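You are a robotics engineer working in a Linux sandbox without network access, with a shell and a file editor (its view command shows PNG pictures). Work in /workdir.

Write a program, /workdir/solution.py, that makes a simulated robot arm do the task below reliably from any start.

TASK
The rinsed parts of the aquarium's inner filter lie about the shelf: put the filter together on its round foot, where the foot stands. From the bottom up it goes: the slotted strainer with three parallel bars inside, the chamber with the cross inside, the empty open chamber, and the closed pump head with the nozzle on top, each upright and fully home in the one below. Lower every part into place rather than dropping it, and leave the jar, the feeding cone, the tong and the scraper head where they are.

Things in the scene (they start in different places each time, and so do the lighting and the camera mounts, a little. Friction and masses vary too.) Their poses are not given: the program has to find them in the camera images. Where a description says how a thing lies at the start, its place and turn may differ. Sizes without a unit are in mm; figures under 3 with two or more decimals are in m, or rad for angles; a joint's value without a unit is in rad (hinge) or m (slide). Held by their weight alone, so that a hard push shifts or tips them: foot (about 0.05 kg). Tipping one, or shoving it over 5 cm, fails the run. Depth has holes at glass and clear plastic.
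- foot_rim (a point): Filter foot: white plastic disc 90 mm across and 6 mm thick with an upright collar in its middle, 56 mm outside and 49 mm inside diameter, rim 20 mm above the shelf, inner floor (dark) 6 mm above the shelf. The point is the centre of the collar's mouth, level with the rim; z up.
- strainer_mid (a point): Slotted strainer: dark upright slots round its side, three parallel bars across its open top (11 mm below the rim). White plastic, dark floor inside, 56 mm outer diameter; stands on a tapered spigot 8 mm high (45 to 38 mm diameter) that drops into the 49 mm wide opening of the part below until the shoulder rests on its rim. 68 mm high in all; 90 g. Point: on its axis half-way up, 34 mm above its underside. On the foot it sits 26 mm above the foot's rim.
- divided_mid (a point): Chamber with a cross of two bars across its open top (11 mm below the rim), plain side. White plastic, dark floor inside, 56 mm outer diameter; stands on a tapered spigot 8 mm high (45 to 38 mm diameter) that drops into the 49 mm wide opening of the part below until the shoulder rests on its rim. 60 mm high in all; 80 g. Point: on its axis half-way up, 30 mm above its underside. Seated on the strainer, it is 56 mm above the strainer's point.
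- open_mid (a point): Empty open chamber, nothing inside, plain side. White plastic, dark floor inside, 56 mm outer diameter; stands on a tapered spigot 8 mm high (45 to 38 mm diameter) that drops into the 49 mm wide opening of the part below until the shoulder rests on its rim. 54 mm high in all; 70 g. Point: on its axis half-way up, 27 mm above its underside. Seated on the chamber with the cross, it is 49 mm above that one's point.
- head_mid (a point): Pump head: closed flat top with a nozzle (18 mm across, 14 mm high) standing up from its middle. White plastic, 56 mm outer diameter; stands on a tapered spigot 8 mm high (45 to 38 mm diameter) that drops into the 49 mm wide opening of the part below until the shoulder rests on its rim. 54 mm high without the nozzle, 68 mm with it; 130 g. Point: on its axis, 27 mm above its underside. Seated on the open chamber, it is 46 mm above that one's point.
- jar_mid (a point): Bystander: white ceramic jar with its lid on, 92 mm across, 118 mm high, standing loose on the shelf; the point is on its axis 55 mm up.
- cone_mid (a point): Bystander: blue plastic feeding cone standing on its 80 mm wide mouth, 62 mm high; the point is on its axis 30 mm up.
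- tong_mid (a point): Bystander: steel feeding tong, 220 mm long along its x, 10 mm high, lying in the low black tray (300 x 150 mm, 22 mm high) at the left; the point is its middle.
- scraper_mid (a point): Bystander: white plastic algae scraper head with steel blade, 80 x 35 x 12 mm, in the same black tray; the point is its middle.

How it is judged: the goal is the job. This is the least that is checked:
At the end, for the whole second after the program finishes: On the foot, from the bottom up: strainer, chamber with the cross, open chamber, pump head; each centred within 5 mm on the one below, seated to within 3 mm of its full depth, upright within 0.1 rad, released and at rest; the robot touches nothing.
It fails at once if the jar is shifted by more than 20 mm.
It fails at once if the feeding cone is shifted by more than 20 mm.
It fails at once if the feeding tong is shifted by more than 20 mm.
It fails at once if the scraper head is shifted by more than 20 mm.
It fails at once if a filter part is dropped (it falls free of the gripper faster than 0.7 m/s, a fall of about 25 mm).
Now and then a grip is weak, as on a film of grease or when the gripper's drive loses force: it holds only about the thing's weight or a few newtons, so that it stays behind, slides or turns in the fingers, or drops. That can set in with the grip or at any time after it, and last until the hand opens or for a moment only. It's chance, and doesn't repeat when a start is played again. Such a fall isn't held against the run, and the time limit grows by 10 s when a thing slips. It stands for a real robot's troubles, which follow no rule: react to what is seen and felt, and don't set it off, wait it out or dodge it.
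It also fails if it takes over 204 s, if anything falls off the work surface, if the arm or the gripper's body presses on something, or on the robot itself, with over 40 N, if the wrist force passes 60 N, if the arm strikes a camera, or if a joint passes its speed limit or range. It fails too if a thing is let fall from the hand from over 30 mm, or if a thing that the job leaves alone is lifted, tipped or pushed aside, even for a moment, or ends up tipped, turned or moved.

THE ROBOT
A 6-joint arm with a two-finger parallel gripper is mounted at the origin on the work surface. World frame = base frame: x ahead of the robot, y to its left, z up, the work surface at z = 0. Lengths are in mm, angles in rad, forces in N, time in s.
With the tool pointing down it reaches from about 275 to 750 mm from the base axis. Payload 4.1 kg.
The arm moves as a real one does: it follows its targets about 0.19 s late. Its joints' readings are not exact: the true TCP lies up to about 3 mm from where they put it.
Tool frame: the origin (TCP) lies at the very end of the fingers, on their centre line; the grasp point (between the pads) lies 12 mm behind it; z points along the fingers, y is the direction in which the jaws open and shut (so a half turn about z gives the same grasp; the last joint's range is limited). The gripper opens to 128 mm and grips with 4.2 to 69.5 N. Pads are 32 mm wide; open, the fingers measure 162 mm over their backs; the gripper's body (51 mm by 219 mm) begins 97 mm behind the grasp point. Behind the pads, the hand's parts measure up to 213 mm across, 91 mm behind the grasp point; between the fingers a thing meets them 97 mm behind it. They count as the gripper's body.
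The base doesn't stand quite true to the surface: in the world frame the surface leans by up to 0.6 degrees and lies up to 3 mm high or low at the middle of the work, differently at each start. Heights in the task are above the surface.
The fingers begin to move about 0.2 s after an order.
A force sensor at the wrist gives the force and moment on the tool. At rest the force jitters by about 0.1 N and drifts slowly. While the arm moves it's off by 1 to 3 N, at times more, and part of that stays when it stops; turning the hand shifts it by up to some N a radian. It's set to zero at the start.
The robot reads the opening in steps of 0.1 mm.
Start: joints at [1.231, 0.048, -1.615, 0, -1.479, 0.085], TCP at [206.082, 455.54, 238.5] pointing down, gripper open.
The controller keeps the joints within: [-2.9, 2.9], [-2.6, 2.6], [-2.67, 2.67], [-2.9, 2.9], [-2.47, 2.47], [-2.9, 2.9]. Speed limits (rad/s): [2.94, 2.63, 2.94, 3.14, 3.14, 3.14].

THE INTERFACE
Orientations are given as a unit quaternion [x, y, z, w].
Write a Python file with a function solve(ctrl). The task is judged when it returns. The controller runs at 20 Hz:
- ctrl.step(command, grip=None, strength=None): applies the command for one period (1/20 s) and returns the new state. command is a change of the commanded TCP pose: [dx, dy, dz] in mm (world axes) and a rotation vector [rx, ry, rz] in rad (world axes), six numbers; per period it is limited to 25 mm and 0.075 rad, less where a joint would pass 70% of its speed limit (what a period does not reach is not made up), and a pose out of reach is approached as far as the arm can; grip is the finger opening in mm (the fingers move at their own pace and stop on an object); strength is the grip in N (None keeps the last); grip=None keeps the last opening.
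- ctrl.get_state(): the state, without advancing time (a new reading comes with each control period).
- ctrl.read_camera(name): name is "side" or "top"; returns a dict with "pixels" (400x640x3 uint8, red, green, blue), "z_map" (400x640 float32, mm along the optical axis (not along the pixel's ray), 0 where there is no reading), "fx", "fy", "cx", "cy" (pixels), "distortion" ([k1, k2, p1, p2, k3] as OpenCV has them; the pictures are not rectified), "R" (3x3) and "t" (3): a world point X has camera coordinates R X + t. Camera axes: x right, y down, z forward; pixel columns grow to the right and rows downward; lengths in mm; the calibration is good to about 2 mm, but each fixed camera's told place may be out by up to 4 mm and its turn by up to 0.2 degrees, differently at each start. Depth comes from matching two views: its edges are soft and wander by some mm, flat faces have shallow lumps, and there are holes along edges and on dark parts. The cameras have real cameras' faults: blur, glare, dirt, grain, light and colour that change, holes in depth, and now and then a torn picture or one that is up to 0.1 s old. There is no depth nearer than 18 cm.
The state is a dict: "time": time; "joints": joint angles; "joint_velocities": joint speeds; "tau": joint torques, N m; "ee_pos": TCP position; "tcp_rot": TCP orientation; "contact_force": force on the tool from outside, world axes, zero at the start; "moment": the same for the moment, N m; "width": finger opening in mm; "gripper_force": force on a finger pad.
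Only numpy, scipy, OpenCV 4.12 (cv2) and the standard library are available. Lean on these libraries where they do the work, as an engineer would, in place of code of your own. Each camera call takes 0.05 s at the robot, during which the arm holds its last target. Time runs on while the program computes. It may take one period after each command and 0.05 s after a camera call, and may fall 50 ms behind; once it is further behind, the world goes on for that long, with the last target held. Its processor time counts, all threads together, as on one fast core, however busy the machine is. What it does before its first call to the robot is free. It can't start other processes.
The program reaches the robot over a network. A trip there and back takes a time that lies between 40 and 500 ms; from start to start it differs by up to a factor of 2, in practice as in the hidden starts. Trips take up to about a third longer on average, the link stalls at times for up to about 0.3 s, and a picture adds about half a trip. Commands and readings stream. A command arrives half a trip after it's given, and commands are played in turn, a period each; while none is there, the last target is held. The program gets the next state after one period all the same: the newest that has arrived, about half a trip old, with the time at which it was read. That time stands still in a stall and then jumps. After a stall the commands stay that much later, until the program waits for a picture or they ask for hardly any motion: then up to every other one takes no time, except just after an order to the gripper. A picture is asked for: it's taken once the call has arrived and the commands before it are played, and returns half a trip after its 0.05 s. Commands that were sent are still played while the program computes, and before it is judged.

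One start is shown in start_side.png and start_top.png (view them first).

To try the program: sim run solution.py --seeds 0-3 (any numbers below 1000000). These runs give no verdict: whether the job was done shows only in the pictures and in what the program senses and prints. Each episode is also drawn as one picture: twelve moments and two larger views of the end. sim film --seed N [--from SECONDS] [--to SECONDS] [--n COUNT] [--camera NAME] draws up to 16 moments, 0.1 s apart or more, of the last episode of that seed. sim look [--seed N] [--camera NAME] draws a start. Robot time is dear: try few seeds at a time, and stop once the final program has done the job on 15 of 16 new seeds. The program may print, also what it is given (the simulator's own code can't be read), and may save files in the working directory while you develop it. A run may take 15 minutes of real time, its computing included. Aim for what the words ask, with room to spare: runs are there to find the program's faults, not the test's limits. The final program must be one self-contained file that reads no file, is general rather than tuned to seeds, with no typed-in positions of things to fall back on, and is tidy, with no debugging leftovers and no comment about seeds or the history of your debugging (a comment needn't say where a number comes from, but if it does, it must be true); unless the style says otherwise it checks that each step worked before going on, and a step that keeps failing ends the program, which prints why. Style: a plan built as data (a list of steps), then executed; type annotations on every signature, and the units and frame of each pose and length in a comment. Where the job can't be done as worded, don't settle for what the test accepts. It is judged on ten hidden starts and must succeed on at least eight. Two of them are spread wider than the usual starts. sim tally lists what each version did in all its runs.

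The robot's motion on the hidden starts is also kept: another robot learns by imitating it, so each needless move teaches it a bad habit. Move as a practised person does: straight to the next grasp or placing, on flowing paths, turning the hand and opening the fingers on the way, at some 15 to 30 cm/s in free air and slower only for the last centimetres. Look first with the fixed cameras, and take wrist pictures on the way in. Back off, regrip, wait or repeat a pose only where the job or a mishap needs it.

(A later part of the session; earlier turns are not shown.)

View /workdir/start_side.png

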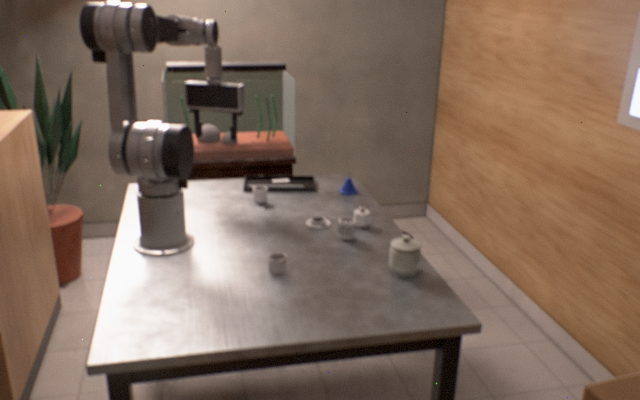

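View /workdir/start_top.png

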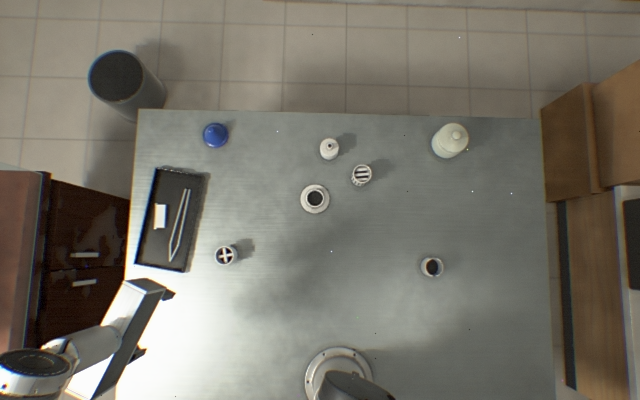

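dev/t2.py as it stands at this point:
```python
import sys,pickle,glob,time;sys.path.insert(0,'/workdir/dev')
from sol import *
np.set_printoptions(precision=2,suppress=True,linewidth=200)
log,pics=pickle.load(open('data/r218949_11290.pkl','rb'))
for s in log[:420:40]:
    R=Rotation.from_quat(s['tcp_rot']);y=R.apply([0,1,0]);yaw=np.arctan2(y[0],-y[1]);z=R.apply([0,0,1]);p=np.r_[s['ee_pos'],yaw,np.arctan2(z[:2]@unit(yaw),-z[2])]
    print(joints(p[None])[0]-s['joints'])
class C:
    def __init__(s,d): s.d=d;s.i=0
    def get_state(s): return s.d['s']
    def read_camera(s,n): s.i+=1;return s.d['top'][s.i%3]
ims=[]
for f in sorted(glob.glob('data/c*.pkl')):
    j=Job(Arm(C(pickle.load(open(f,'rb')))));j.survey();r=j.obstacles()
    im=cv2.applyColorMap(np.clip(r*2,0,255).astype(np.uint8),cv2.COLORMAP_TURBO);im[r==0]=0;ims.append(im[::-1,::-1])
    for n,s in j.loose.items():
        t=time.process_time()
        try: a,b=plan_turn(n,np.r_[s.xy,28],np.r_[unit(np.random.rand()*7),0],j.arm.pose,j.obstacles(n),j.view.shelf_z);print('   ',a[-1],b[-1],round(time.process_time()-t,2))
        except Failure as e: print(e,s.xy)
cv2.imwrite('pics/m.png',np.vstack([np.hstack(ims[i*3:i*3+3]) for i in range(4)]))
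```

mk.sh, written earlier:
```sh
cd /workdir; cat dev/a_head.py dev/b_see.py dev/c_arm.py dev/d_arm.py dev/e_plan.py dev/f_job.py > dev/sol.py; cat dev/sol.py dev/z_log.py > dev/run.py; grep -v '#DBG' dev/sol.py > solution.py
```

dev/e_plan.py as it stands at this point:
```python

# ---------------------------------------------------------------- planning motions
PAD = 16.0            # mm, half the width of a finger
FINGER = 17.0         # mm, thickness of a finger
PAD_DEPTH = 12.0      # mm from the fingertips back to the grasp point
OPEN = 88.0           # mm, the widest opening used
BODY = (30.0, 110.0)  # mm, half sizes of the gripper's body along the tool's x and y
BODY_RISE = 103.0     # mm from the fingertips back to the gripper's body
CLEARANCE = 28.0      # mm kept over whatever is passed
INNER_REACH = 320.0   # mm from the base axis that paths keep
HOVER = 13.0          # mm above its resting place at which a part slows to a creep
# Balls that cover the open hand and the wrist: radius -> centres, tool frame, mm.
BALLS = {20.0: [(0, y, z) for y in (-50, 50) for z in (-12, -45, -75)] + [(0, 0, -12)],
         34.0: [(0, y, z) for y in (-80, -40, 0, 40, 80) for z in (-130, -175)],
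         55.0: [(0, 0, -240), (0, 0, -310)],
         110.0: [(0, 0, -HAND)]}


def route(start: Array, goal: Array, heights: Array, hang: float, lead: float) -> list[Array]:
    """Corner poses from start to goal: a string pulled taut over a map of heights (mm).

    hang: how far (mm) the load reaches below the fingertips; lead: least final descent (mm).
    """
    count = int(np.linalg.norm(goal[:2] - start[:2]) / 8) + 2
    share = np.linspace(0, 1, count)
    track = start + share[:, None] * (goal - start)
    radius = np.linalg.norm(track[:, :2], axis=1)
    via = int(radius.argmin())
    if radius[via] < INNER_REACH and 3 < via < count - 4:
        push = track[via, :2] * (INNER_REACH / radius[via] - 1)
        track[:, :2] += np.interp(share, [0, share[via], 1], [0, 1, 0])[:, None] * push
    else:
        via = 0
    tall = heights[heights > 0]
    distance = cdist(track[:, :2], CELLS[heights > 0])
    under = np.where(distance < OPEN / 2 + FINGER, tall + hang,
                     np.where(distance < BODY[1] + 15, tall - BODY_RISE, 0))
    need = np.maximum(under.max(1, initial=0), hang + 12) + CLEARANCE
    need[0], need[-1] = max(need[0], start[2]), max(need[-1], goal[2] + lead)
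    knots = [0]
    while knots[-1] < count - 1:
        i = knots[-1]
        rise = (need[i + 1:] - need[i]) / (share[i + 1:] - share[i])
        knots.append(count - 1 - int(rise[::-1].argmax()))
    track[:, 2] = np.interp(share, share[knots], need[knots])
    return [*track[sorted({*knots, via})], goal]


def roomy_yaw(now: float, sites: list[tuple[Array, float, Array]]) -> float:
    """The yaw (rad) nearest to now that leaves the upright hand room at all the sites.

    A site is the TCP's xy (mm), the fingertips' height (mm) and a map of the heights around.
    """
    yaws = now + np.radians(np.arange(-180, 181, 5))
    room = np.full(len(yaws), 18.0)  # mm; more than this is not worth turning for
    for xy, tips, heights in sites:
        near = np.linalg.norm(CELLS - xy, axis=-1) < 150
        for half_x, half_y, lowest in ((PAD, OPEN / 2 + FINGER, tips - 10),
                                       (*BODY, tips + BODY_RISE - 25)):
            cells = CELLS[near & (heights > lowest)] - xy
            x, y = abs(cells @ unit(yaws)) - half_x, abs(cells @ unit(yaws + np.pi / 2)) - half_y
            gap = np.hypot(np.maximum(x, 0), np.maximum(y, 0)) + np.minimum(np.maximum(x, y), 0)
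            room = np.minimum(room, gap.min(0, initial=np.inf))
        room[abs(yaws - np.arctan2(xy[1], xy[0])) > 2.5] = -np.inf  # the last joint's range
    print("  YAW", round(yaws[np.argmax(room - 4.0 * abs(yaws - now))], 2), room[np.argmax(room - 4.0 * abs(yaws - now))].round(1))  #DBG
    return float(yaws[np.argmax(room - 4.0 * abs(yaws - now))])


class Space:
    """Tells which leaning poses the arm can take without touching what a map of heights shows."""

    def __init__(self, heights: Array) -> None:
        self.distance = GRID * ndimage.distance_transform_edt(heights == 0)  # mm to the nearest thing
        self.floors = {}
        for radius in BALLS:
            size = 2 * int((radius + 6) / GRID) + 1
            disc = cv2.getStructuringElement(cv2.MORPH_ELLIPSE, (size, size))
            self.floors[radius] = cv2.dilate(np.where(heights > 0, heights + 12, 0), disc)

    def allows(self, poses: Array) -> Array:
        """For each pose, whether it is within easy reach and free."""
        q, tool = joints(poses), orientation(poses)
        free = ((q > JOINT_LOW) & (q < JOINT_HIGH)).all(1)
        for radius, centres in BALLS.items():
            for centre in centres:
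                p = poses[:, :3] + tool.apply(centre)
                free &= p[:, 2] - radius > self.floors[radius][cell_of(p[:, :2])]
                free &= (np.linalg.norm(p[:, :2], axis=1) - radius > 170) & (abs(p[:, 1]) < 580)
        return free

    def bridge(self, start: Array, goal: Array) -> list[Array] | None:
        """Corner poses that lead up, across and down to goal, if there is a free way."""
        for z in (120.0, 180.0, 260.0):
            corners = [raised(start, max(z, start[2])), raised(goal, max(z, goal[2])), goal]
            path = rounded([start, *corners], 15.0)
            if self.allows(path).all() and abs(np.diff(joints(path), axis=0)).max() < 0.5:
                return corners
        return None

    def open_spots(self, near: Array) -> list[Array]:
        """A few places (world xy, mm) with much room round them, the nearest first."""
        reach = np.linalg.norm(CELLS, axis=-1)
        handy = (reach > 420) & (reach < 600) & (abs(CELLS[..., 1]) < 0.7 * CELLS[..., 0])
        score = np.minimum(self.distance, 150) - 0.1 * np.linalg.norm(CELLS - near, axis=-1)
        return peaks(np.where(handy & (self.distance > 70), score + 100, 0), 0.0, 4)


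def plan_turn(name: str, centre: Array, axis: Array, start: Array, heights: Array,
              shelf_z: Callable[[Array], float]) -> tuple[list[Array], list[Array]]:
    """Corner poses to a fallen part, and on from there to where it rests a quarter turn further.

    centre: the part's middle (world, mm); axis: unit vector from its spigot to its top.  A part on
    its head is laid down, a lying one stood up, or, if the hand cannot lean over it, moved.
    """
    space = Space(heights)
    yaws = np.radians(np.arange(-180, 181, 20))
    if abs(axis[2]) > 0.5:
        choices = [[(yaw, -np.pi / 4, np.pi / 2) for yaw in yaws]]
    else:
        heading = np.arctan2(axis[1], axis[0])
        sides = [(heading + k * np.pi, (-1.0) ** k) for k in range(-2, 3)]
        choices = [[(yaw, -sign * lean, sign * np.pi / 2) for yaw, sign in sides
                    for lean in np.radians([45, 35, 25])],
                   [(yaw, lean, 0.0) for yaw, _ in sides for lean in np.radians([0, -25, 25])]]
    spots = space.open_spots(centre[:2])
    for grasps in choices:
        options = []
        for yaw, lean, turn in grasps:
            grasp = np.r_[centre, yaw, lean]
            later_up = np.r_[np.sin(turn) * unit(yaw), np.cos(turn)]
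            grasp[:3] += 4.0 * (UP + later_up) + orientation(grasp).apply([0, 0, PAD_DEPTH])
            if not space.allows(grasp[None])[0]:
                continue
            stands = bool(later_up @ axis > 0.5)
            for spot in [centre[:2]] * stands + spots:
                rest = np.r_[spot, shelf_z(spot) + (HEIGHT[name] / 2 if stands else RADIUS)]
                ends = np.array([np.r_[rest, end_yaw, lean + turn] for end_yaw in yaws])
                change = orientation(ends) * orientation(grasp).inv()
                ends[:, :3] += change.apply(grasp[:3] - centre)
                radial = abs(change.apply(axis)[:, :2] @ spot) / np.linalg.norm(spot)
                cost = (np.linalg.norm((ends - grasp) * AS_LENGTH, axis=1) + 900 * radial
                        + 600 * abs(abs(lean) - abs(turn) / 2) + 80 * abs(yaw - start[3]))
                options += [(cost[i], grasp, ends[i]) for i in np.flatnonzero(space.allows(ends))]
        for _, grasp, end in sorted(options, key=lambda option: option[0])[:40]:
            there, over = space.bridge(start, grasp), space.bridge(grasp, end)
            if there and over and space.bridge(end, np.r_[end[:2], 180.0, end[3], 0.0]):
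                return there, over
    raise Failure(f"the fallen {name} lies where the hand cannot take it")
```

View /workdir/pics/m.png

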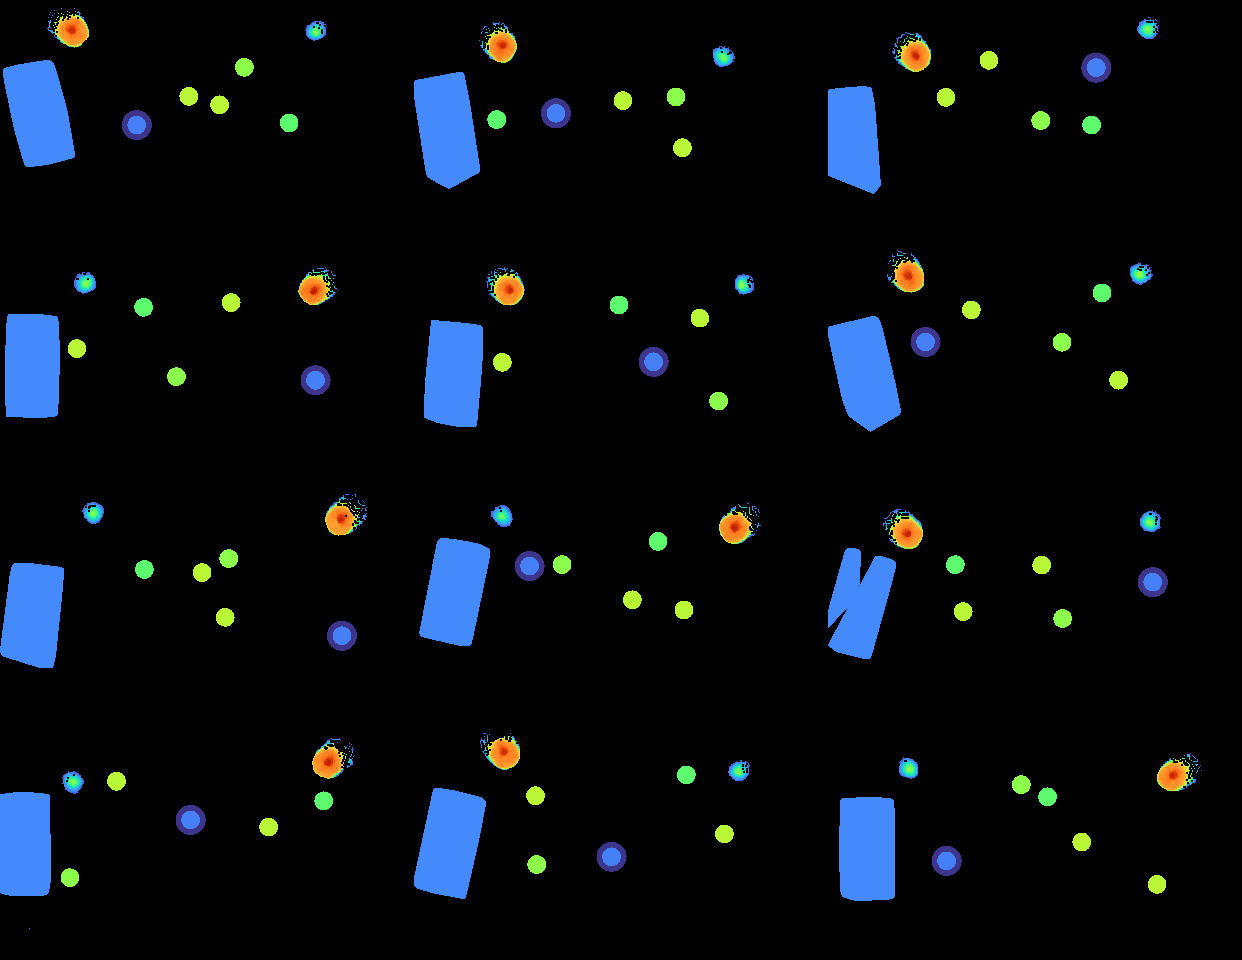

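```bash
cd /workdir; python3 - <<'E'
s=open('dev/e_plan.py').read()
a=s.index("        for z in (120.0");b=s.index("        return None")
s=s[:a]+'''        for z in (120.0, 180.0, 260.0):
            up, over = raised(start, max(z, start[2])), raised(goal, max(z, goal[2]))
            for between in ([], [np.r_[up[:4], 0.0], np.r_[over[:4], 0.0]]):
                corners = [up, *between, over, goal]
                path = rounded([start, *corners], 15.0)
                if self.allows(path).all() and abs(np.diff(joints(path), axis=0)).max() < 0.5:
                    return corners
'''+s[b:]
s=s.replace('''            if not space.allows(grasp[None])[0]:
                continue
''','''            there = space.allows(grasp[None])[0] and space.bridge(start, grasp)
            if not there:
                continue
''').replace("(cost[i], grasp, ends[i])","(cost[i], there, ends[i])").replace('''        for _, grasp, end in sorted(options, key=lambda option: option[0])[:40]:
            there, over = space.bridge(start, grasp), space.bridge(grasp, end)
            if there and over and''','''        for _, there, end in sorted(options, key=lambda option: option[0])[:25]:
            over = space.bridge(there[-1], end)
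            if over and''')
open('dev/e_plan.py','w').write(s)
E
sh dev/mk.sh; sed -i 's/^class C:/np.random.seed(1)\nclass C:/' dev/t2.py; OMP_NUM_THREADS=1 python3 dev/t2.py | grep -v SURVEY | tail -48
cat > dev/x3.py <<'E'

def turn(job,name,axis,rest):
    p=job.loose[name];c=np.r_[p.xy+job.offset.at(p.xy),job.view.shelf_z(p.xy)+rest]
    a,b=plan_turn(name,c,axis,job.arm.pose,job.obstacles(name),job.view.shelf_z)
    job.fetch(a);job.set_down(b);job.arm.let_go()
    ch=orientation(b[-1])*orientation(a[-1]).inv();c2=b[-1][:3]-ch.apply(a[-1][:3]-c)
    job.loose[name]=Sighting(c2[:2],0,0,ch.apply(axis));print('TRUTH',name,c2,ch.apply(axis))
    job.arm.move(Space(job.obstacles(name)).bridge(job.arm.pose,np.r_[job.arm.pose[:2],180,job.arm.pose[3],0.]))
def solve(ctrl):
    job=Job(Arm(ctrl));job.survey()
    for n in PARTS:
        try: turn(job,n,UP,HEIGHT[n]/2)
        except Failure as e: print(e)
    job.park(1.);job.arm.look(3)
    for n in PARTS[1:3] if int(job.foot[0])%2 else PARTS[:1]:
        try: turn(job,n,-job.loose[n].axis,RADIUS)
        except Failure as e: print(e)
    job.park(-1.);job.arm.look(3)
E
sed 's/900 \* radial/1200 * np.random.rand(len(radial))/' dev/sol.py | cat - dev/x3.py dev/z_log.py > dev/run2.py; sim run dev/run2.py --seeds 3-4
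```

```text
the fallen strainer lies where the hand cannot take it [549.41  54.13]
    [ 635.64 -109.83   22.17    1.9     0.61] [ 406.01 -124.74   27.42    1.75   -0.96] 0.74
    [ 465.23 -247.03   23.51    0.     -0.79] [ 474.21 -247.03   21.91    0.      0.79] 0.68
    [524.07 -38.3   24.     2.12   0.  ] [477.   -89.    24.47   1.4    0.  ] 0.74
    [ 393.   -188.57   23.51    1.03   -0.79] [ 397.56 -180.84   28.05    1.05    0.79] 0.97
    [ 544.23 -168.2    23.51    0.65   -0.79] [ 551.25 -162.62   22.65    0.7     0.79] 1.13
    [479.49 371.35  21.12   1.3   -0.44] [480.96 379.16  25.83   1.4    1.13] 0.45
    [539.92  -9.06  23.51   2.42  -0.79] [533.12  -3.21  20.39   2.44   0.79] 1.05
    [550.76 265.26  23.51  -0.36   0.79] [505.79 245.53  30.57  -0.35  -0.79] 0.93
    [480.48 -14.9   23.51   0.63   0.79] [473.42 -20.43  24.07   0.7   -0.79] 1.03
    [ 464.33 -170.55   21.12   -0.21    0.44] [ 434.54 -196.35   22.81    0.35   -1.13] 0.37
    [657.26 142.15  23.51   1.65   0.79] [658.41 133.26  22.46   1.75  -0.79] 1.02
    [512.43 388.71  21.12   1.43  -0.44] [513.78 396.54  35.57   1.4    1.13] 0.45
    [424.15  91.86  23.51  -0.14  -0.79] [432.03  88.36  29.12  -0.7    0.79] 0.71
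    [636.47 189.73  24.     0.19   0.  ] [594.    82.    26.54   1.75   0.  ] 0.53
    [650.8  -68.64  23.51   1.55   0.79] [649.94 -77.54  24.9    1.4   -0.79] 0.96
the fallen strainer lies where the hand cannot take it [471.6  355.63]
    [ 358.47 -290.21   23.51    0.77    0.79] [ 351.81 -296.22   27.01    0.7    -0.79] 1.08
    [642.11   3.17  22.17   0.98  -0.61] [646.62  10.62  24.66   1.05   0.96] 0.64
    [ 603.33 -241.43   23.51    1.39   -0.79] [ 604.93 -232.6    23.22    1.4     0.79] 1.05
    [ 414.43 -248.43   23.51   -0.68   -0.79] [ 464.24 -278.88   28.67   -1.05    0.79] 0.73
    [527.82 -83.67  23.51   0.49  -0.79] [535.21 -81.47  23.47   0.35   0.79] 0.75
    [ 682.39 -205.18   23.51    2.19   -0.79] [ 680.55 -197.12   19.98    1.4     0.79] 1.1
    [628.37 195.02  23.51   1.7    0.79] [629.75 186.16  18.76   1.75  -0.79] 0.95
    [422.11 -54.41  23.51  -0.15  -0.79] [ 442.21 -129.47   30.25    0.35    0.79] 0.7
    [601.71 -65.61  21.12  -0.02  -0.44] [ 582.46 -158.65   30.      0.35    1.13] 0.43
    [569.2  186.79  21.12   0.6   -0.44] [495.44 237.95  25.26   1.05   1.13] 0.48
the fallen pump head lies where the hand cannot take it [560.54  14.07]
    [ 446.98 -193.3    23.51    1.19   -0.79] [ 450.9  -185.25   30.59    1.05    0.79] 1.07
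the fallen cross chamber lies where the hand cannot take it [584.68 176.04]
    [ 653.47 -112.29   21.12    0.69   -0.44] [ 655.49 -118.38   28.44   -1.4     1.13] 0.43
    [480.1  -34.54  21.12  -0.19   0.44] [473.78 -38.75  26.92   0.7   -1.13] 0.57
    [439.51 213.04  23.51   0.42  -0.79] [445.84 218.77  29.     1.05   0.79] 0.73
    [426.72 -80.95  23.51   0.59   0.79] [419.56 -86.33  24.22   0.7   -0.79] 1.27
    [583.87 243.05  23.51   1.7    0.79] [581.22 134.58  21.3    1.4   -0.79] 1.02
    [585.67 -24.24  23.51   2.21  -0.79] [580.75 -16.75  20.85   2.09   0.79] 1.08
    [ 516.66 -181.04   23.51    1.66    0.79] [ 516.78 -189.42   30.62    1.75   -0.79] 1.1
the fallen cross chamber lies where the hand cannot take it [365.38 410.71]
    [ 596.04 -350.79   24.      0.13    0.  ] [ 489.   -341.     25.77    1.05    0.  ] 0.91
    [652.41 274.9   23.51   2.11   0.79] [656.95 267.16  21.9    2.09  -0.79] 1.05
    [ 493.2  -313.43   23.51    0.64   -0.79] [ 500.24 -307.87   24.27    0.7     0.79] 1.21
    [402.57 256.21  23.51   2.1    0.79] [407.24 249.12  25.14   2.09  -0.79] 1.08
    [ 675.4  -200.53   23.51    1.96   -0.79] [ 674.47 -191.96   18.37    1.4     0.79] 1.17
    [609.24 257.9   22.17   2.38   0.61] [615.8  252.17  23.89   2.44  -0.96] 0.6
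    [ 342.18 -369.65   23.51    0.72   -0.79] [ 348.98 -363.8    35.11    0.7     0.79] 1.13
the fallen cross chamber lies where the hand cannot take it [644.55  40.65]
the fallen open chamber lies where the hand cannot take it [608.08 -38.16]
    [ 474.47 -144.77   23.51    2.06   -0.79] [ 470.13 -136.91   26.32    2.09    0.79] 1.08
seed 3: ran (86.78 s, 1.63 s of it while the program computed)
  peaks (forces smoothed over 0.04 s; joint_speed as a share of its limit): {'wrist_N': 17.22, 'joint_speed': 0.47}
  printed:
    SURVEY 1.4 0 [452.12  93.45] 4 {'strainer': (array([ 559.27, -115.05]), 0.49, array([0., 0., 1.])), 'cross chamber': (array([ 529.68, -402.65]), 0.38, array([0., 0., 1.])), 'open chamber': (array([433.34, 337.33]), 0.19, array([0., 0., 1.])), 'pump head': (array([714.91,  80.47]), 0.58, array([0., 0., 1.]))}
      DOWN -2.4480358566341742
    TRUTH strainer [ 576.   -164.     28.13] [-0.5  -0.87  0.  ]
      DOWN -2.5911815334745896
    TRUTH cross chamber [ 396.   -221.     26.44] [-0.77 -0.64 -0.  ]
      DOWN -2.059033347849553
    TRUTH open chamber [447.   274.    27.15] [ 0.17 -0.98 -0.  ]
      DOWN -2.6319291174636703
    TRUTH pump head [597.    52.    28.43] [ 0.5  -0.87 -0.  ]
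      DOWN -5.640310669938206
    TRUTH strainer [ 576.   -164.     34.13] [-0. -0.  1.]
    /workdir/data/r219612_12193.pkl
seed 4: stopped at 33.02 s: the program stopped with an error, or used up its computing time (33.02 s, 0.73 s of it while the program computed)
  peaks (forces smoothed over 0.04 s; joint_speed as a share of its limit): {'wrist_N': 19.91, 'joint_speed': 0.47}
  printed:
    Traceback (most recent call last):
      File "/workdir/dev/run2.py", line 1031, in solve
        try: _solve(r)
             ~~~~~~^^^
      File "/workdir/dev/run2.py", line 1007, in solve
        try: turn(job,n,UP,HEIGHT[n]/2)
             ~~~~^^^^^^^^^^^^^^^^^^^^^^
      File "/workdir/dev/run2.py", line 1000, in turn
        job.fetch(a);job.set_down(b);job.arm.let_go()
                     ~~~~~~~~~~~~^^^
      File "/workdir/dev/run2.py", line 948, in set_down
        self.arm.carry([*corners[:-1], raised(end, end[2] + HOVER)], 0.0)
        ~~~~~~~~~~~~~~^^^^^^^^^^^^^^^^^^^^^^^^^^^^^^^^^^^^^^^^^^^^^^^^^^^
      File "/workdir/dev/run2.py", line 456, in carry
        self.mind_grip()
        ~~~~~~~~~~~~~~^^
      File "/workdir/dev/run2.py", line 464, in mind_grip
        raise Mishap("the part has slipped out of the fingers")
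    program.Mishap: the part has slipped out of the fingers
    SURVEY 1.0 0 [593.43 308.22] 4 {'strainer': (array([473.49,  66.96]), 0.44, array([0., 0., 1.])), 'cross chamber': (array([607.27, 152.6 ]), 0.38, array([0., 0., 1.])), 'open chamber': (array([ 620.06, -164.37]), 0.21, array([0., 0., 1.])), 'pump head': (array([ 566.75, -395.02]), 0.56, array([0., 0., 1.]))}
      DOWN 1.5002441614588697
    TRUTH strainer [489.   19.   28.8] [ 0.5  -0.87  0.  ]
      DOWN 3.3025996671692077
    TRUTH cross chamber [432.   199.    28.83] [ 0.77 -0.64 -0.  ]
    /workdir/data/r219511_12194.pkl
seed 3 drawn, picture: /workdir/pics/film_19_3.png
seed 4 drawn, picture: /workdir/pics/film_19_4.png
2 run
```

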